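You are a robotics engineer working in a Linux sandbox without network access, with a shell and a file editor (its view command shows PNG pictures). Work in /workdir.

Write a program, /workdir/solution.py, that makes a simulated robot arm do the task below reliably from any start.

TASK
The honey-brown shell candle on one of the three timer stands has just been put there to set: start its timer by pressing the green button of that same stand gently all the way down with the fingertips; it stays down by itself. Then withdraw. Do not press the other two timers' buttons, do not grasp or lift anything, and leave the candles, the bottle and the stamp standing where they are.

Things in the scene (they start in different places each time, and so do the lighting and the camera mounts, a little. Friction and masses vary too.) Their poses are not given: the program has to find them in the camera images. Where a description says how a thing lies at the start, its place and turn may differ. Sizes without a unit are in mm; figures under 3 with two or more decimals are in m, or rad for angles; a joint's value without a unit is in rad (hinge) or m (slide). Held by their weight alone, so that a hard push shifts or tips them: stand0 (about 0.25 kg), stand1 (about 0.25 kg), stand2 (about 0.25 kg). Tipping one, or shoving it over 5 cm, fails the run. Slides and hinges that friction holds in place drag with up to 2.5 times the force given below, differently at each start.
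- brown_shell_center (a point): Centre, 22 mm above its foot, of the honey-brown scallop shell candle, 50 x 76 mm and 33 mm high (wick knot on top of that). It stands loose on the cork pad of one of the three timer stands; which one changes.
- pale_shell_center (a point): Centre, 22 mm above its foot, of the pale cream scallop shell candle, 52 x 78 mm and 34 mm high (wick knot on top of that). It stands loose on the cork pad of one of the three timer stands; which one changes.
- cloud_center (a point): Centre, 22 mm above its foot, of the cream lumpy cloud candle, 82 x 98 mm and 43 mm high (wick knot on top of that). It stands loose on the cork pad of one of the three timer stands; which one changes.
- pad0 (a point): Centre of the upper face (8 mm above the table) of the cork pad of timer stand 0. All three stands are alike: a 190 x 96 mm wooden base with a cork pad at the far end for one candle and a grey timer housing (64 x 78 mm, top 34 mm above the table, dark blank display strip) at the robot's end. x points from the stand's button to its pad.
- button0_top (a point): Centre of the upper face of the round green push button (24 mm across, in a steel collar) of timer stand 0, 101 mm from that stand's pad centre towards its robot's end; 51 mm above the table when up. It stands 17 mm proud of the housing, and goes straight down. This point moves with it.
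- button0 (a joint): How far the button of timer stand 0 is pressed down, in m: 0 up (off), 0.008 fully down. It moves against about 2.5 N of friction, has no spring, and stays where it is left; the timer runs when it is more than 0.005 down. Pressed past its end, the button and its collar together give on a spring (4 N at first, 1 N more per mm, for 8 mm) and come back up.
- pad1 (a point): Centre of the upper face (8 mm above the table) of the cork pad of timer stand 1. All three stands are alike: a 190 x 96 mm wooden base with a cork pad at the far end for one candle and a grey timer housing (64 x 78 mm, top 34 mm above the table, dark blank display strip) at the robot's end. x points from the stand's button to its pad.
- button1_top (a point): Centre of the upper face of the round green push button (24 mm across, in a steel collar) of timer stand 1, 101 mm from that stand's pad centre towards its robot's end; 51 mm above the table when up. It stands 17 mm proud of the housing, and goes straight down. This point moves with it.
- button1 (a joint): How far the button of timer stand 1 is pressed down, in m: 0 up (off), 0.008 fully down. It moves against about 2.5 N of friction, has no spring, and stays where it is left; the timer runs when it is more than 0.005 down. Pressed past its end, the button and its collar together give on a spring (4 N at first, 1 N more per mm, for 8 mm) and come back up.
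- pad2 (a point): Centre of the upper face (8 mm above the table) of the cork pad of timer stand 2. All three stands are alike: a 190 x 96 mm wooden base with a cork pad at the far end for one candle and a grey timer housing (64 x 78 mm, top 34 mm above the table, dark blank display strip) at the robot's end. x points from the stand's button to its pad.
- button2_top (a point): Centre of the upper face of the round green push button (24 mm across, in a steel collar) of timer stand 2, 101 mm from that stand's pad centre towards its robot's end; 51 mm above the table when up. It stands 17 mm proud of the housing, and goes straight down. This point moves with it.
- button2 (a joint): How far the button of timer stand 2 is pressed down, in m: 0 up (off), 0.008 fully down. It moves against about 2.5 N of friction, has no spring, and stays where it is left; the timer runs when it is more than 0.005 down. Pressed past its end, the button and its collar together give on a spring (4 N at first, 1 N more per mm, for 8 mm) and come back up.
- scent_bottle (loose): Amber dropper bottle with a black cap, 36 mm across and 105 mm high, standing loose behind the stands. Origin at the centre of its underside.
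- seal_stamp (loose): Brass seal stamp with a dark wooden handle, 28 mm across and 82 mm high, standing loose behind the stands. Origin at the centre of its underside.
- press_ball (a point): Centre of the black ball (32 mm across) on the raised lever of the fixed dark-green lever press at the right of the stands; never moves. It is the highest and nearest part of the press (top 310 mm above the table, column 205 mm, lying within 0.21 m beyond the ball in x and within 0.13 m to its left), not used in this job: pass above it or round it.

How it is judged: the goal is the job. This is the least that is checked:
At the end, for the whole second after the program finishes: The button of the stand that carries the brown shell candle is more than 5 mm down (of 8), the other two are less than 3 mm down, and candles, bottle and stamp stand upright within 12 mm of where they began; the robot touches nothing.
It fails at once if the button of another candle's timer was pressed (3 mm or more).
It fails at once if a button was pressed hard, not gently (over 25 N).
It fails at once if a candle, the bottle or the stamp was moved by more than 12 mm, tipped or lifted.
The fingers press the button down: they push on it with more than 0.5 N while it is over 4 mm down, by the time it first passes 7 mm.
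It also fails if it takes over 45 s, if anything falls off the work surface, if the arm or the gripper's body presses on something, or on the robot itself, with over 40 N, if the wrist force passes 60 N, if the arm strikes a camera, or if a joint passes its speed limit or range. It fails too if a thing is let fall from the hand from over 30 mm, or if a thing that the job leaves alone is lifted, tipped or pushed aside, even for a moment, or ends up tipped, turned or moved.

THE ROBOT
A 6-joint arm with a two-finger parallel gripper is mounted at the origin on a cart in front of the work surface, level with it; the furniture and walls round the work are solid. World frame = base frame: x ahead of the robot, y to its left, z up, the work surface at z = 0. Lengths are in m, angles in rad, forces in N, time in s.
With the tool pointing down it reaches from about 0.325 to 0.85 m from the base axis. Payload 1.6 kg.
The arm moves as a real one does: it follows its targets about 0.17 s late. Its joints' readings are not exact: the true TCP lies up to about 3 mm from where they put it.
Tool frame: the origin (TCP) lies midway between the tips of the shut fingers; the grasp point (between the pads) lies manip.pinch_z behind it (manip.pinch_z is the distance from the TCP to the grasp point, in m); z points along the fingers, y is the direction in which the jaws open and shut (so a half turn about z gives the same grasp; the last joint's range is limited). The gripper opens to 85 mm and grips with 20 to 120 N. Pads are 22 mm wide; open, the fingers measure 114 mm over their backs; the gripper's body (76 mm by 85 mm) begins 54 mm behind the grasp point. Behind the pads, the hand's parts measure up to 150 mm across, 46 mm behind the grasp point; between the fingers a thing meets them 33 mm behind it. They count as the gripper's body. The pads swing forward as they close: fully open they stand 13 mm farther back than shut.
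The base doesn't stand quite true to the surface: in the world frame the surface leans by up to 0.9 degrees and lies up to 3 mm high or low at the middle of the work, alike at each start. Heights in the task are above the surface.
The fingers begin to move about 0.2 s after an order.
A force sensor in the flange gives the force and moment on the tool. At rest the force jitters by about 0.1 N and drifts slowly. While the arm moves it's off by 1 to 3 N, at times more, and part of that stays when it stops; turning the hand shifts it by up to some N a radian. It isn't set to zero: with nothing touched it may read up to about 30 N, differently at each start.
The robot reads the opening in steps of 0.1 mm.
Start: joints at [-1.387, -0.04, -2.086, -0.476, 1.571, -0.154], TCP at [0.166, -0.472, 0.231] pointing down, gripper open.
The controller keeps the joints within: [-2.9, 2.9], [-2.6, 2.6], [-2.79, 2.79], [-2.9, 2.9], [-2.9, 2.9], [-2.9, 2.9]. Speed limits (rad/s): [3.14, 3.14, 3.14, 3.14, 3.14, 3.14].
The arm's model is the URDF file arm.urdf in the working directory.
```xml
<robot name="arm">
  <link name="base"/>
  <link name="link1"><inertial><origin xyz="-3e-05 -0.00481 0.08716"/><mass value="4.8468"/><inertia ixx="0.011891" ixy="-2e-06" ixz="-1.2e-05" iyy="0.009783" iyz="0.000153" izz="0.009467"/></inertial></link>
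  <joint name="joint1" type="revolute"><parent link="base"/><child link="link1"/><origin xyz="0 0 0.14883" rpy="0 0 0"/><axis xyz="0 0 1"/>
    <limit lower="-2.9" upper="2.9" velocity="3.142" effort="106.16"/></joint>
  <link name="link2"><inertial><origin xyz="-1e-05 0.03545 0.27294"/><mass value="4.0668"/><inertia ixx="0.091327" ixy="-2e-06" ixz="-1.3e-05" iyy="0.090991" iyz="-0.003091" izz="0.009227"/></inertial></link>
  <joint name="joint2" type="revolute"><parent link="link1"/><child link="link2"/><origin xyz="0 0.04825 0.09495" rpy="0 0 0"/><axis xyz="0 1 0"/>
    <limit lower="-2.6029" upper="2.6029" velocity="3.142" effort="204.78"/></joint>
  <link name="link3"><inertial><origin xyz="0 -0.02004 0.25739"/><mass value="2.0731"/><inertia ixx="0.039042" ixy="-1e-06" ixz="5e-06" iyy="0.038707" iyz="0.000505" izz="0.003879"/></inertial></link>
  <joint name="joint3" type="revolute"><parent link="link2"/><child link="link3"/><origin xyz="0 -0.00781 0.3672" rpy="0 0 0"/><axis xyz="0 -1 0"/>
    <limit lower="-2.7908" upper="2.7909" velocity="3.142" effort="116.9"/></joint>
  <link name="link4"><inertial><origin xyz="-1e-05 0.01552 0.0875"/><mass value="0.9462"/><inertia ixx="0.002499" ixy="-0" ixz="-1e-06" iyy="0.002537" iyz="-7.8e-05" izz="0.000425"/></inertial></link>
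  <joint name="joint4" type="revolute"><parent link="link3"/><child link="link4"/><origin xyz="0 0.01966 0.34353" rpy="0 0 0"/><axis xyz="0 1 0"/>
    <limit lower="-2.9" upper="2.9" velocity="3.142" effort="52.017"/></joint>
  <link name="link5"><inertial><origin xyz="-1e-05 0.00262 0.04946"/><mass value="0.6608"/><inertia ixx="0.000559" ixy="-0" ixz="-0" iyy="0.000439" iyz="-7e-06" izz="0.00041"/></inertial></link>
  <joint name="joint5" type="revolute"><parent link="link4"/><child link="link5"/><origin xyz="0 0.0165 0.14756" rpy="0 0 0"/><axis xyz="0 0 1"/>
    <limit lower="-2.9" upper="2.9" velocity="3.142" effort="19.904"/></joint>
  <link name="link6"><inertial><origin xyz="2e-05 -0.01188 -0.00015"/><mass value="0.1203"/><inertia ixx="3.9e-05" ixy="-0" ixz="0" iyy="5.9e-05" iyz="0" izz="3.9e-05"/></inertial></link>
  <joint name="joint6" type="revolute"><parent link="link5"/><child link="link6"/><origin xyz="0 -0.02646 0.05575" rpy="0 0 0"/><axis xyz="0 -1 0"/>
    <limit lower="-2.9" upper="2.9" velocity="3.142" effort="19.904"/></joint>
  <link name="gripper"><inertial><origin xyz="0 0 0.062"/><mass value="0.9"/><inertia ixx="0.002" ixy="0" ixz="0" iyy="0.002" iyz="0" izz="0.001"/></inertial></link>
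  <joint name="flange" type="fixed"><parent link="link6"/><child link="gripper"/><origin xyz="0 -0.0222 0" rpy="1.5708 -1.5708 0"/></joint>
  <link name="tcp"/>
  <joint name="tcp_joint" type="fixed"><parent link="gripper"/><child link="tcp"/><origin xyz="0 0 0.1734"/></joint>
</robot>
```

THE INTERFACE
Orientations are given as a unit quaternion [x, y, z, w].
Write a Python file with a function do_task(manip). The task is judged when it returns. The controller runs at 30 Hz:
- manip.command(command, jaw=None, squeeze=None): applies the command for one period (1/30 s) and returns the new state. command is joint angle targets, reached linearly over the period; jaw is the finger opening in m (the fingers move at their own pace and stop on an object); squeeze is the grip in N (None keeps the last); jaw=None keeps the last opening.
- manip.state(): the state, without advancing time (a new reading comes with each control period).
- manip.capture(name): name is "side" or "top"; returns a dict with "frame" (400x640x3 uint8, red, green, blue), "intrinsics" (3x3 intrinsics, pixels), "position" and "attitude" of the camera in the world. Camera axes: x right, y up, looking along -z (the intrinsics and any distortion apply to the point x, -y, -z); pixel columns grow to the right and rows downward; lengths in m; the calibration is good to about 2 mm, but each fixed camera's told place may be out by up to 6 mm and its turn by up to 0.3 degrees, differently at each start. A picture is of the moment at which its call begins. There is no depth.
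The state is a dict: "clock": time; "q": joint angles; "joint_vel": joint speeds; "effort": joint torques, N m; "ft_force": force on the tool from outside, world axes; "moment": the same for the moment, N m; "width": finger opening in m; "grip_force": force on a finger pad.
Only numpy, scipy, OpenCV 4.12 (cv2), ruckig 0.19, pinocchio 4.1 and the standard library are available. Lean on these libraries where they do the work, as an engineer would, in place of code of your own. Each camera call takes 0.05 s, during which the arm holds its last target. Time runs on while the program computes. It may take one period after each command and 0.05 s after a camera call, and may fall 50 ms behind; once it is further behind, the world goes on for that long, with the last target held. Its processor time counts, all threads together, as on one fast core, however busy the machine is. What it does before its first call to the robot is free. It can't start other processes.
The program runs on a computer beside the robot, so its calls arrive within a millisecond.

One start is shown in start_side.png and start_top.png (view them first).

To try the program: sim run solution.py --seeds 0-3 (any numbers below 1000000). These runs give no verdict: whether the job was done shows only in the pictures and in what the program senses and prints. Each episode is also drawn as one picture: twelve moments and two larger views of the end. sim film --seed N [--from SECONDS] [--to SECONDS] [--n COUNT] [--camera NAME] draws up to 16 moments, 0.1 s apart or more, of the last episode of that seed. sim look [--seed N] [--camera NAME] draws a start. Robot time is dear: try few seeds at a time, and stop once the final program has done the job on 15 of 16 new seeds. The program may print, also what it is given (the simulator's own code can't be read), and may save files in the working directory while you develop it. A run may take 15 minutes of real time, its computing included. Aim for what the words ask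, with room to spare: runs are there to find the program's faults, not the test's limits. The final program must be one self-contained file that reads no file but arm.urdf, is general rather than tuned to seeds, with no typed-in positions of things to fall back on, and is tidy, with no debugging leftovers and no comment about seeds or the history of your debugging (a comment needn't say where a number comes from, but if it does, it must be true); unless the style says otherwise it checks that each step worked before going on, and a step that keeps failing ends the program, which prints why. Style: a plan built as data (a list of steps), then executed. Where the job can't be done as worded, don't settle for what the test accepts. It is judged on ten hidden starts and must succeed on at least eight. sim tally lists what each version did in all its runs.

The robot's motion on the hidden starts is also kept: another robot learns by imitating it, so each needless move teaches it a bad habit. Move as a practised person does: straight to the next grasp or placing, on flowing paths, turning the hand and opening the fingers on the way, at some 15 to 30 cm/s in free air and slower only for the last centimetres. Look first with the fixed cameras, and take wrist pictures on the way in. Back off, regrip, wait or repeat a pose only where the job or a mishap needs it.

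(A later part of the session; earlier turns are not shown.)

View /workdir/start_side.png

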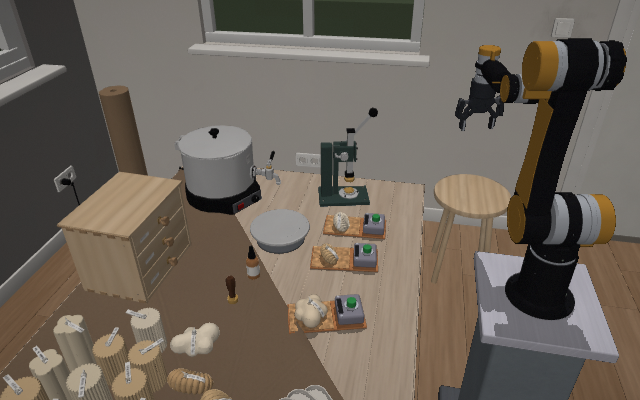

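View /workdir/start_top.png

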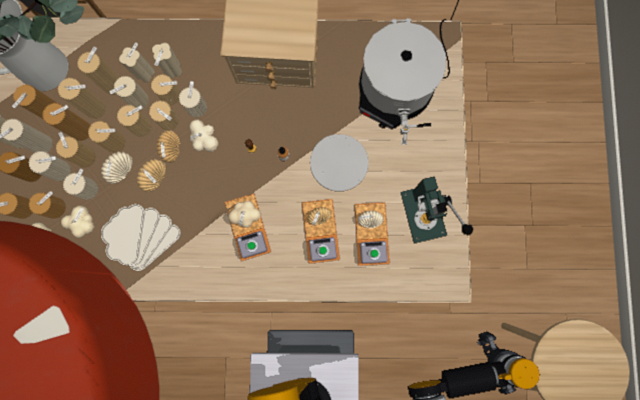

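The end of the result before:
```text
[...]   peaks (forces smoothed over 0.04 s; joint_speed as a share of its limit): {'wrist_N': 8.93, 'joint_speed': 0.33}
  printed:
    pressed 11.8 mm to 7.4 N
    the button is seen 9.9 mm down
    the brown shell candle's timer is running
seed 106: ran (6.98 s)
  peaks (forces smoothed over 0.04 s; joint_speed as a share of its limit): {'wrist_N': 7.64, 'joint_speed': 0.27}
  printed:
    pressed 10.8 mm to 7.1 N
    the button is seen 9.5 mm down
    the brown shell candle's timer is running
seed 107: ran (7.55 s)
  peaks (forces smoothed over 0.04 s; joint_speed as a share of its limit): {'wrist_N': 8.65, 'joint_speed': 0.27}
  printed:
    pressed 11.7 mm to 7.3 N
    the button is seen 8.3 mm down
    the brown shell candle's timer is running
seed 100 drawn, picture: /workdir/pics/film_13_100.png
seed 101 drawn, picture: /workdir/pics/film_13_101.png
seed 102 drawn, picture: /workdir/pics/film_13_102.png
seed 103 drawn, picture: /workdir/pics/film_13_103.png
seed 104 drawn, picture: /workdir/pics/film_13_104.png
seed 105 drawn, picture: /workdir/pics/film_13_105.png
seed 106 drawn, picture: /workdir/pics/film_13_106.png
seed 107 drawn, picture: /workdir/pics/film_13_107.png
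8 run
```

```bash
cd /workdir; sim run solution.py --seeds 108-115 | grep -v drawn; sim tally; python3 -c "
import cv2,glob,numpy as np
t=[]
for s in range(100,116):
    im=cv2.imread(glob.glob(f'pics/film_*_{s}.png')[0])
    a=im[675+170:675+350,130:490]; b=im[675+220:675+450,600+230:600+430]
    x=np.hstack([cv2.resize(a,(420,210)),cv2.resize(b,(200,210))]); cv2.putText(x,str(s),(5,15),0,.5,(255,255,255)); t.append(x)
t+=[t[0]*0]*2
cv2.imwrite('z.png',(255*(np.vstack([np.hstack(t[i:i+3]) for i in range(0,18,3)])/255)**.75).astype(np.uint8))"
```

View /workdir/z.png

```bash
cd /workdir; cat solution.py
```

```text
seed 108: ran (8.32 s, 0.07 s of it while the program computed)
  peaks (forces smoothed over 0.04 s; joint_speed as a share of its limit): {'wrist_N': 8.98, 'joint_speed': 0.28}
  printed:
    pressed 12.0 mm to 7.3 N
    the button is seen 8.1 mm down
    the brown shell candle's timer is running
seed 109: ran (8.45 s)
  peaks (forces smoothed over 0.04 s; joint_speed as a share of its limit): {'wrist_N': 8.82, 'joint_speed': 0.24}
  printed:
    pressed 11.7 mm to 7.1 N
    the button is seen 8.2 mm down
    the brown shell candle's timer is running
seed 110: ran (8.35 s)
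  peaks (forces smoothed over 0.04 s; joint_speed as a share of its limit): {'wrist_N': 8.93, 'joint_speed': 0.24}
  printed:
    pressed 11.7 mm to 7.2 N
    the button is seen 6.6 mm down
    the brown shell candle's timer is running
seed 111: ran (7.02 s)
  peaks (forces smoothed over 0.04 s; joint_speed as a share of its limit): {'wrist_N': 8.27, 'joint_speed': 0.31}
  printed:
    pressed 11.4 mm to 7.1 N
    the button is seen 8.6 mm down
    the brown shell candle's timer is running
seed 112: ran (7.32 s)
  peaks (forces smoothed over 0.04 s; joint_speed as a share of its limit): {'wrist_N': 7.55, 'joint_speed': 0.31}
  printed:
    pressed 10.8 mm to 7.1 N
    the button is seen 8.6 mm down
    the brown shell candle's timer is running
seed 113: ran (6.88 s)
  peaks (forces smoothed over 0.04 s; joint_speed as a share of its limit): {'wrist_N': 8.46, 'joint_speed': 0.26}
  printed:
    pressed 11.2 mm to 7.0 N
    the button is seen 8.1 mm down
    the brown shell candle's timer is running
seed 114: ran (7.02 s)
  peaks (forces smoothed over 0.04 s; joint_speed as a share of its limit): {'wrist_N': 8.74, 'joint_speed': 0.29}
  printed:
    pressed 11.7 mm to 7.2 N
    the button is seen 8.0 mm down
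    the brown shell candle's timer is running
seed 115: ran (7.25 s)
  peaks (forces smoothed over 0.04 s; joint_speed as a share of its limit): {'wrist_N': 8.93, 'joint_speed': 0.29}
  printed:
    pressed 11.7 mm to 7.4 N
    the button is seen 8.2 mm down
    the brown shell candle's timer is running
8 run
version 1, grab.py: 2 runs, on seeds 0-1; peak wrist force 0 N, highest fall 0 mm, largest shift of a thing to be left alone 0 mm
version 2, dev.py: 3 runs, on seeds 0-2; peak wrist force 9 N, highest fall 0 mm, largest shift of a thing to be left alone 1 mm
version 3, solution.py as it stands: 16 runs, on seeds 100-115; peak wrist force 9 N, highest fall 0 mm, largest shift of a thing to be left alone 1 mm
```

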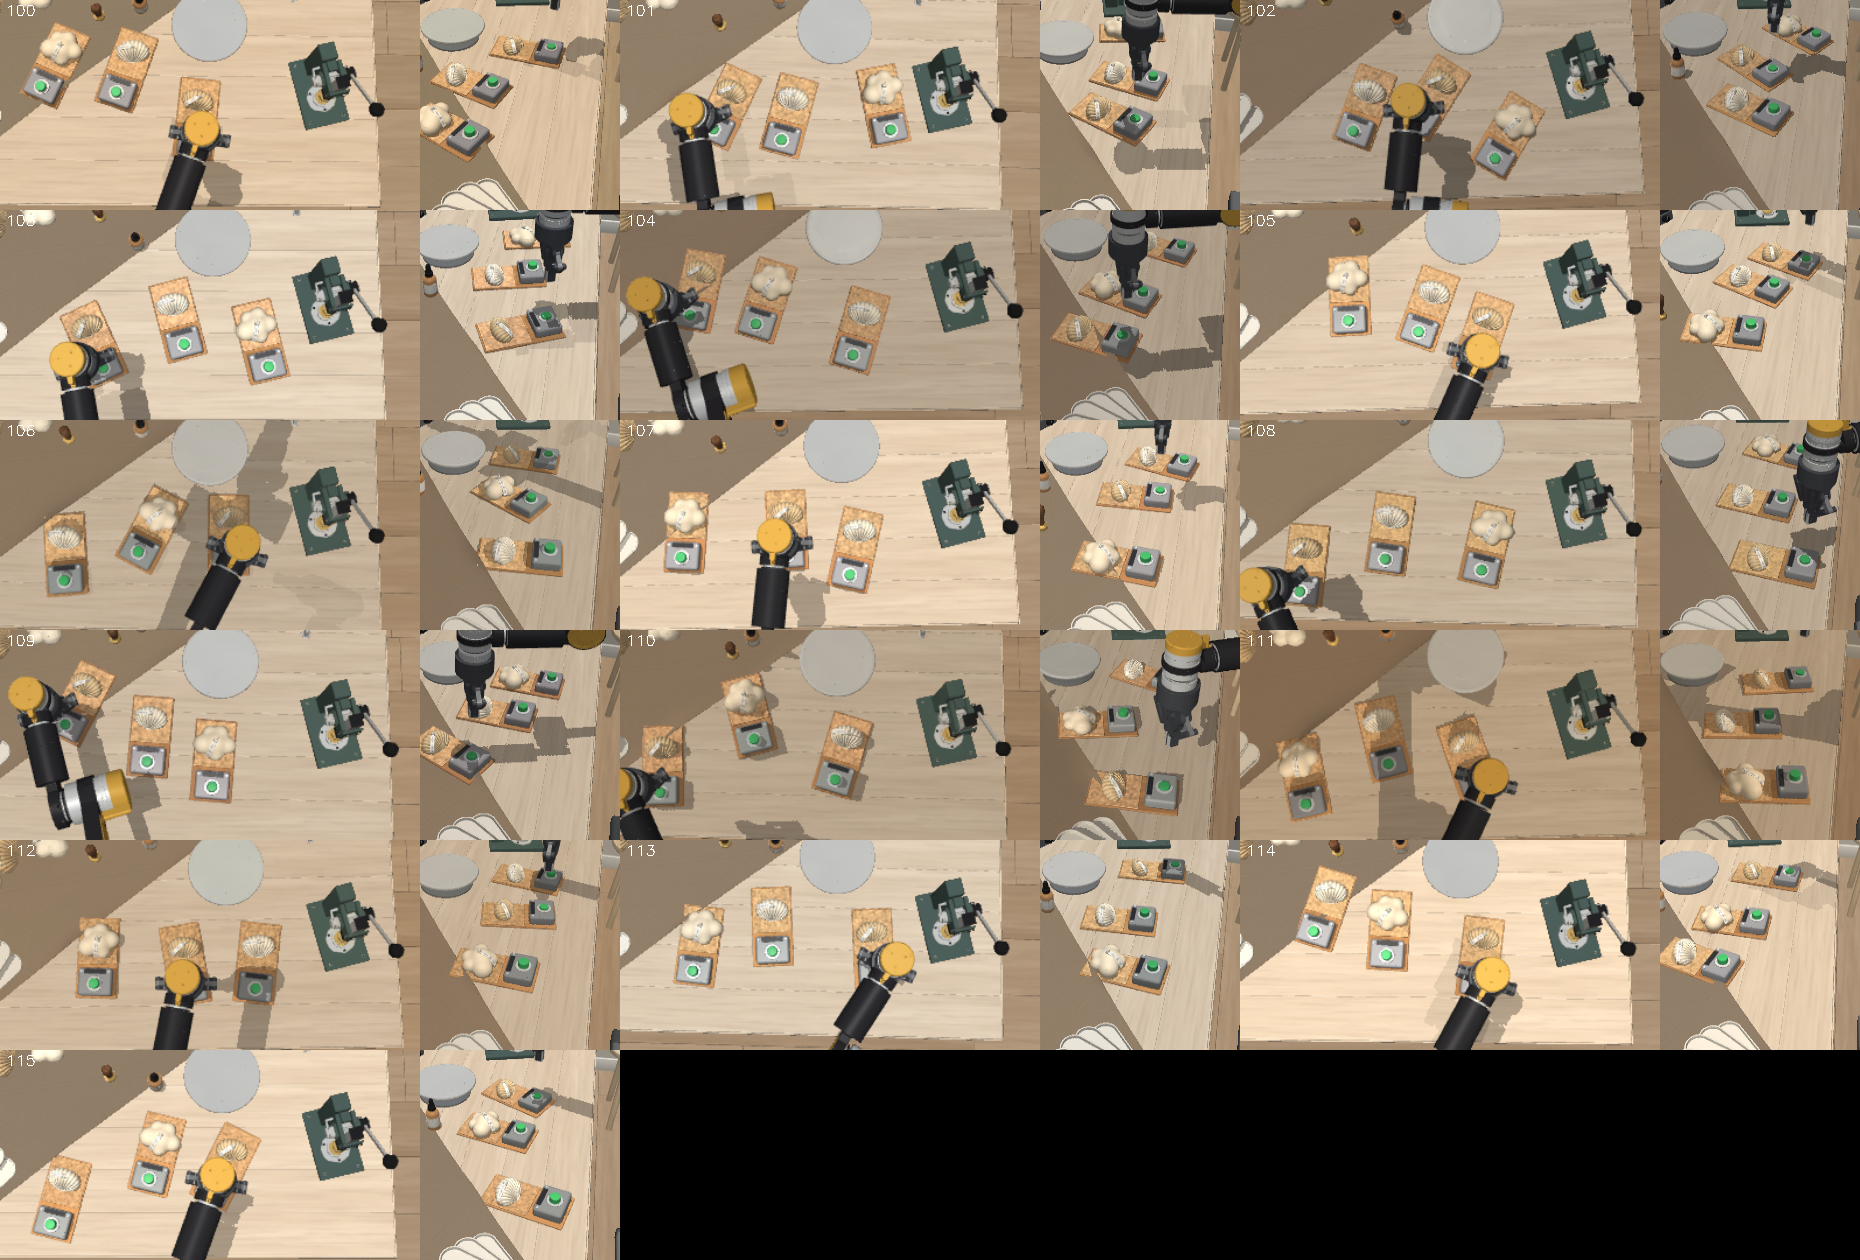

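```text
"""Start the timer of the stand that carries the honey-brown shell candle.

The two fixed cameras give the three stands, the brown candle and the lever
press. From these a plan is built as a list of steps (approach, press, withdraw,
confirm), which is then executed; every step checks its own result.
"""
from dataclasses import dataclass, replace
from typing import Callable

import cv2
import numpy as np
import pinocchio as pin
import ruckig
from scipy.interpolate import BPoly
from scipy.spatial.transform import Rotation

cv2.setNumThreads(1)

DT = 1 / 30
UP = np.array([0.0, 0.0, 1.0])

# The things (m).
BUTTON_TOP = 0.051
BUTTON_RADIUS = 0.012
BUTTON_STROKE = 0.008
BUTTON_GREEN_MIDDLE = 0.045     # height of the middle of the green part above the collar
HOUSING_TOP = 0.034
BUTTON_TO_PAD = 0.101
CANDLE_HEIGHT = 0.030           # height at which a candle's colour is sampled
BALL_RADIUS = 0.016
BALL_HEIGHT = 0.310 - BALL_RADIUS
PRESS_EXTENT = np.array([0.21, 0.13])   # of the lever press, from its ball along x and y

# Motion (m, s).
REACH = (0.325, 0.85)
HAND_RADIUS = 0.075
FREE_SPEED = 0.27
ACCELERATION = 0.6
JERK = 3.0
HOVER = 0.018                   # the slow descent starts this far above the button
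MAX_DEPTH = 0.020               # and is given up this far below its top
RETREAT = 0.12
TOUCH_SPEED = 0.020
PRESS_SPEED = 0.010
JOINT_STEP_LIMIT = 2.0 * DT

# Pressing (N).
TOUCH_FORCE = 1.5
SEATED_FORCE = 7.0              # above the button's greatest drag of 6.25 N
MAX_PRESS_FORCE = 10.0
COLLISION_FORCE = 15.0


class StepFailed(Exception):
    """A step did not have the result it should have."""


# ---------------------------------------------------------------- perception

class View:
    """One picture with its calibration."""

    def __init__(self, shot):
        self.rgb = np.asarray(shot["frame"], np.float32)
        self.origin = np.asarray(shot["position"], float)
        axes = Rotation.from_quat(shot["attitude"]).as_matrix() @ np.diag([1, -1, -1])
        self.focal = shot["intrinsics"][0][0]
        self.projection = np.asarray(shot["intrinsics"]) @ axes.T

    def pixel(self, points):
        p = (points - self.origin) @ self.projection.T
        return p[..., :2] / p[..., 2:]

    def ray(self, pixel):
        direction = np.linalg.solve(self.projection, [*pixel, 1.0])
        return direction / np.linalg.norm(direction)

    def at_height(self, pixel, z):
        direction = self.ray(pixel)
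        return self.origin + direction * (z - self.origin[2]) / direction[2]

    def scale(self, point):
        """Pixels per metre at a point."""
        return self.focal / np.linalg.norm(point - self.origin)

    def sample(self, points, image=None):
        """Values of the picture (or an image made of it) at an (n, m, 3) array of points."""
        pixels = self.pixel(points).astype(np.float32)
        return cv2.remap(self.rgb if image is None else image, pixels, None, cv2.INTER_LINEAR)


@dataclass
class Blob:
    """A button as one camera sees it."""
    pixel: np.ndarray
    point: np.ndarray
    greenness: float


@dataclass
class Stand:
    button: np.ndarray      # centre of the button's upper face
    side_blob: Blob         # how the side camera saw the button before the press


@dataclass
class Scene:
    target: Stand
    ball: np.ndarray


def patch(origin, heading, along, across, z):
    """Level grid of points in a stand's frame, of shape heading.shape + (points, 3)."""
    u, v = (g.ravel() for g in np.meshgrid(along, across))
    c, s = np.cos(heading)[..., None], np.sin(heading)[..., None]
    x, y = origin[0] + c * u - s * v, origin[1] + s * u + c * v
    return np.stack([x, y, np.full_like(x, z)], axis=-1)


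def green_blobs(view):
    """Green spots of a button's size within the arm's reach, the greenest first."""
    red, green, blue = cv2.split(view.rgb)
    greenness = (green - (red + blue) / 2) / (green + 30) * (green > np.maximum(red, blue))
    peak = cv2.dilate(greenness, np.ones((15, 15), np.uint8))
    mask = (peak > 0.2) & (greenness > 0.4 * peak)
    count, _, stats, centres = cv2.connectedComponentsWithStats(mask.astype(np.uint8))
    blobs = []
    for pixel, area in zip(centres[1:count], stats[1:count, cv2.CC_STAT_AREA]):
        point = view.at_height(pixel, BUTTON_GREEN_MIDDLE)
        face = np.pi * (BUTTON_RADIUS * view.scale(point)) ** 2
        if point[0] > 0 and REACH[0] < np.hypot(*point[:2]) < REACH[1] and 0.4 < area / face < 2.2:
            blobs.append(Blob(pixel, point, peak[round(pixel[1]), round(pixel[0])]))
    return sorted(blobs, key=lambda blob: -blob.greenness)


def nearest_blob(blobs, point, within=0.04):
    best = min(blobs, key=lambda b: np.linalg.norm(b.point - point), default=None)
    return best if best and np.linalg.norm(best.point - point) < within else None


def fuse(sightings, z):
    """Least-squares point from (view, blob) sightings and its nominal height z."""
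    rows, values = [UP[None] / 0.003], [np.array([z]) / 0.003]
    for view, blob in sightings:
        ray = view.ray(blob.pixel)
        sigma = np.hypot(0.003, np.radians(0.15) * np.linalg.norm(blob.point - view.origin))
        rows.append((np.eye(3) - np.outer(ray, ray)) / sigma)
        values.append(rows[-1] @ view.origin)
    return np.linalg.lstsq(np.vstack(rows), np.concatenate(values), rcond=None)[0]


def stand_heading(top, button):
    """The turn that best puts the dark display strip and the orange cork where they belong."""
    headings = np.radians(np.arange(-75.0, 76.0))     # the housing is at the robot's end
    strip = patch(button, headings, [0.025, 0.028], np.linspace(-0.022, 0.022, 9), HOUSING_TOP)
    brightness = top.sample(strip).mean(axis=(1, 2))
    headings = headings[np.argmin(brightness)] + np.radians(np.arange(-20.0, 20.5, 0.5))

    def orangeness(offset):
        edges = patch(button, headings, np.linspace(-0.03, 0.14, 35), [-offset, offset], 0.008)
        rgb = top.sample(edges)
        return ((rgb[..., 0] - rgb[..., 2]) / (rgb.sum(axis=-1) + 1)).mean(axis=1)

    return headings[np.argmax(orangeness(0.044) - orangeness(0.053))]


def candle_brownness(view, button, heading):
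    """Median log ratio of red to blue over the middle of a stand's candle."""
    points = patch(button, np.array([heading]), BUTTON_TO_PAD + np.linspace(-0.014, 0.014, 11),
                   np.linspace(-0.024, 0.024, 17), CANDLE_HEIGHT)
    rgb = view.sample(points)[0] + 1
    return float(np.median(np.log(rgb[:, 0] / rgb[:, 2])))


def find_ball(views):
    """The place at the ball's height that is a lone dark spot in every view."""
    x, y = np.meshgrid(np.arange(*REACH, 0.004), np.arange(-REACH[1], 0.0, 0.004))
    points = np.stack([x, y, np.full_like(x, BALL_HEIGHT)], axis=-1)
    scores = []
    for view in views:
        radius = round(1.6 * BALL_RADIUS * view.scale(points.mean(axis=(0, 1))))
        ring = cv2.circle(np.zeros((2 * radius + 1,) * 2, np.uint8), (radius, radius), radius, 1)
        grey = cv2.blur(np.log(view.rgb.max(axis=-1) + 10), (5, 5))
        contrast = np.maximum(cv2.erode(grey, ring) - grey, 0)
        scores.append(view.sample(points, cv2.GaussianBlur(contrast, (0, 0), 2.5)))
    score = np.sqrt(np.prod(scores, axis=0))
    best = np.unravel_index(np.argmax(score), score.shape)
    if score[best] < 0.08:
        raise StepFailed("the ball of the lever press was not found")
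    return points[best]


def survey(top, side):
    """Find the stands, tell which one carries the brown candle, and find the press."""
    side_blobs = green_blobs(side)
    stands, brownness = [], []
    for blob in green_blobs(top)[:3]:
        match = nearest_blob(side_blobs, blob.point)
        if match is None:
            continue
        heading = stand_heading(top, blob.point)
        middle = fuse([(top, blob), (side, match)], BUTTON_GREEN_MIDDLE)
        stands.append(Stand(np.array([*middle[:2], BUTTON_TOP]), match))
        brownness.append(np.mean([candle_brownness(top, blob.point, heading),
                                  candle_brownness(side, match.point, heading)]))
    if len(stands) != 3:
        raise StepFailed(f"{len(stands)} timer buttons were seen instead of 3")
    order = np.argsort(brownness)[::-1]
    if brownness[order[0]] - brownness[order[1]] < 0.08:
        raise StepFailed(f"no candle is clearly the brown one: {np.round(brownness, 2)}")
    return Scene(stands[order[0]], find_ball([top, side]))


# -------------------------------------------------------------------- motion

class Arm:
    """Moves the fingertips along paths, pointing down, with the fingers shut."""

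    def __init__(self, manip):
        self.model = pin.buildModelFromUrdf("arm.urdf")
        self.data = self.model.createData()
        self.tcp = self.model.getFrameId("tcp")
        self.manip = manip
        self.state = manip.state()
        self.q = np.array(self.state["q"])
        pose = self.pose(self.q)
        self.target = pose.translation
        # The hand turns with the base, so the wrist need not.
        self.twist = np.arctan2(pose.rotation[1, 0], pose.rotation[0, 0]) - self.azimuth(self.target)

    @staticmethod
    def azimuth(point):
        return np.arctan2(point[1], point[0])

    def pose(self, q):
        pin.framesForwardKinematics(self.model, self.data, q)
        return self.data.oMf[self.tcp].copy()

    @property
    def position(self):
        return self.pose(np.array(self.state["q"])).translation

    @property
    def force(self):
        return np.array(self.state["ft_force"])

    def solve(self, point):
        goal = pin.rpy.rpyToMatrix(np.pi, 0.0, self.azimuth(point) + self.twist)
        q = self.q.copy()
        for _ in range(10):
            pose = self.pose(q)
            error = np.r_[point - pose.translation, pin.log3(goal @ pose.rotation.T)]
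            if np.linalg.norm(error) < 1e-6:
                return q
            jacobian = pin.computeFrameJacobian(self.model, self.data, q, self.tcp,
                                                pin.LOCAL_WORLD_ALIGNED)
            q += np.linalg.lstsq(jacobian, error, rcond=None)[0]
        raise StepFailed(f"{np.round(point, 3)} is out of reach")

    def go(self, point):
        """Command the fingertips to a point for one period."""
        q = self.solve(point)
        within = np.all((self.model.lowerPositionLimit < q) & (q < self.model.upperPositionLimit))
        if not within or np.abs(q - self.q).max() > JOINT_STEP_LIMIT:
            raise StepFailed("the path would pass a joint's range or speed limit")
        self.q, self.target = q, np.array(point)
        self.state = self.manip.command(q, jaw=0.0, squeeze=40.0)

    def follow(self, path, end_speed):
        """Run along a polyline with a smooth speed profile, stopping at a collision."""
        distance = np.r_[0.0, np.cumsum(np.linalg.norm(np.diff(path, axis=0), axis=1))]
        request, profile = ruckig.InputParameter(1), ruckig.Trajectory(1)
        request.current_position, request.target_position = [0.0], [distance[-1]]
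        request.target_velocity, request.max_velocity = [end_speed], [FREE_SPEED]
        request.max_acceleration, request.max_jerk = [ACCELERATION], [JERK]
        ruckig.Ruckig(1).calculate(request, profile)
        usual = self.force
        for time in np.linspace(0.0, profile.duration, int(profile.duration / DT) + 2)[1:]:
            along = profile.at_time(time)[0][0]
            self.go(np.array([np.interp(along, distance, axis) for axis in path.T]))
            if np.linalg.norm(self.force - usual) > COLLISION_FORCE:
                raise StepFailed("the hand ran into something")
            usual += 0.1 * (self.force - usual)


def approach_path(start, goal, ball):
    """The least bent curve that clears the lever press and comes straight down on the goal."""
    low, high = ball[:2] - BALL_RADIUS, ball[:2] + PRESS_EXTENT
    above = np.array([*goal[:2], start[2]])
    sideways = np.cross(above - start, UP)
    sideways /= np.linalg.norm(sideways)
    for bend in sorted(np.linspace(-0.4, 0.4, 41), key=abs):
        controls = [start, (start + above) / 2 + bend * sideways, above, (above + goal) / 2, goal]
        path = BPoly(np.array(controls)[:, None], [0, 1])(np.linspace(0, 1, 400))
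        clearance = np.linalg.norm(path[:, :2] - np.clip(path[:, :2], low, high), axis=1)
        radius = np.linalg.norm(path[:, :2], axis=1)
        if (clearance.min() >= min(HAND_RADIUS + 0.04, clearance[-1] - 0.005)
                and radius.min() >= min(REACH[0] + 0.04, radius[-1] - 0.005)):
            return path
    raise StepFailed("there is no clear way round the lever press")


# --------------------------------------------------------------------- steps

def approach(arm, path):
    """Sweep to just above the button, shutting the fingers, and arrive still descending."""
    arm.follow(path, TOUCH_SPEED)
    if arm.state["width"] > 0.003:
        raise StepFailed("the fingers did not shut")


def move_to(arm, point, end_speed=0.0):
    arm.follow(np.array([arm.target, point]), end_speed)


def press(arm, button):
    """Descend until the button has run its stroke and pushes back from its end stop."""
    readings, unloaded = [arm.force[2]], [arm.force[2]]
    touch_height = None
    while arm.position[2] > button[2] - MAX_DEPTH:
        arm.go(arm.target - UP * DT * (TOUCH_SPEED if touch_height is None else PRESS_SPEED))
        readings.append(arm.force[2])
        load = np.mean(readings[-2:]) - np.median(unloaded)
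        if load < (TOUCH_FORCE if touch_height is None else TOUCH_FORCE / 2):
            touch_height = None
            unloaded.append(readings[-1])
            continue
        if touch_height is None:
            touch_height = arm.position[2]
        travel = touch_height - arm.position[2]
        if load > MAX_PRESS_FORCE or (load > SEATED_FORCE and travel > BUTTON_STROKE + 0.002):
            if travel < BUTTON_STROKE / 2:
                raise StepFailed(f"the fingertips were stopped after {travel * 1000:.1f} mm")
            print(f"pressed {travel * 1000:.1f} mm to {load:.1f} N")
            return
    raise StepFailed("the button's end stop was not felt")


def withdraw(arm, point):
    """Rise clear of the button and let the arm catch up."""
    move_to(arm, point)
    for _ in range(15):
        if np.linalg.norm(arm.position - point) < 0.005:
            return
        arm.go(point)
    raise StepFailed("the hand did not rise")


def confirm(arm, stand):
    """See from the side that the button stayed down: its green middle sinks by half its travel."""
    side = View(arm.manip.capture("side"))
    before = stand.side_blob
    after = nearest_blob(green_blobs(side), before.point)
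    if after is None:
        raise StepFailed("the button is no longer in sight")
    per_metre = (side.pixel(before.point - 0.001 * UP) - before.pixel) / 0.001
    depth = 2 * (after.pixel - before.pixel) @ per_metre / (per_metre @ per_metre)
    print(f"the button is seen {depth * 1000:.1f} mm down")
    if depth < BUTTON_STROKE / 2:
        raise StepFailed("the button did not stay down")


# ---------------------------------------------------------------------- plan

@dataclass
class Step:
    name: str
    action: Callable
    arguments: tuple
    recovery: tuple = ()    # steps that lead to a second try; without any, a failure is final


def make_plan(start, scene):
    button = scene.target.button
    hover, clear = button + HOVER * UP, button + RETREAT * UP
    lift = Step("lift off", withdraw, (hover,))
    descend = Step("descend", move_to, (hover, TOUCH_SPEED))
    push = Step("press", press, (button,), recovery=(lift,))
    rise = Step("withdraw", withdraw, (clear,))
    return [
        Step("approach", approach, (approach_path(start, hover, scene.ball),)),
        push,
        rise,
        Step("confirm", confirm, (scene.target,), recovery=(descend, push, rise)),
    ]


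def execute(arm, steps):
    for step in steps:
        try:
            step.action(arm, *step.arguments)
        except StepFailed as failure:
            if not step.recovery:
                raise StepFailed(f"{step.name}: {failure}") from None
            print(f"{step.name}: {failure}; trying once more")
            execute(arm, [*step.recovery, replace(step, recovery=())])


def do_task(manip):
    arm = Arm(manip)
    try:
        scene = survey(View(manip.capture("top")), View(manip.capture("side")))
        execute(arm, make_plan(arm.target, scene))
    except StepFailed as failure:
        print(f"stopped: {failure}")
        if arm.target[2] < BUTTON_TOP + RETREAT - 0.01:
            move_to(arm, np.array([*arm.target[:2], BUTTON_TOP + RETREAT]))
    else:
        print("the brown shell candle's timer is running")
```

```bash
cd /workdir; python3 - <<'E'
import solution as S, numpy as np
q0=np.array([-1.388,-0.038,-2.086,-0.473,1.571,-0.154])
class M:
    def __init__(s): s.Q=[]; s.st=dict(q=q0,ft_force=np.zeros(3),width=0)
    def state(s): return s.st
    def command(s,q,**k): s.Q.append(q); s.st=dict(s.st,q=q); return s.st
n=bad=0; v=0; j3=0
for x in np.linspace(.36,.68,9):
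  for y in np.linspace(-.22,.34,15):
    m=M(); a=S.Arm(m); n+=1
    try:
        S.approach(a,S.approach_path(a.target,np.array([x,y,.069]),np.array([.495,-.416,.294]))); S.withdraw(a,np.array([x,y,.171]))
        Q=np.array(m.Q); v=max(v,np.abs(np.diff(Q,axis=0)).max()*30); j3=min(j3,Q[:,2].min())
    except S.StepFailed as e: bad+=1; print(x,y,e)
print(n,bad,v,j3)
E
rm -rf dev.py wrap.txt grab.py mock.py ana.py ballt.py offline.py z*.png data looks __pycache__; ls
```

```text
135 0 1.3638071814885089 -2.70298748323435
arm.urdf
pics
solution.py
start_side.png
start_top.png
```

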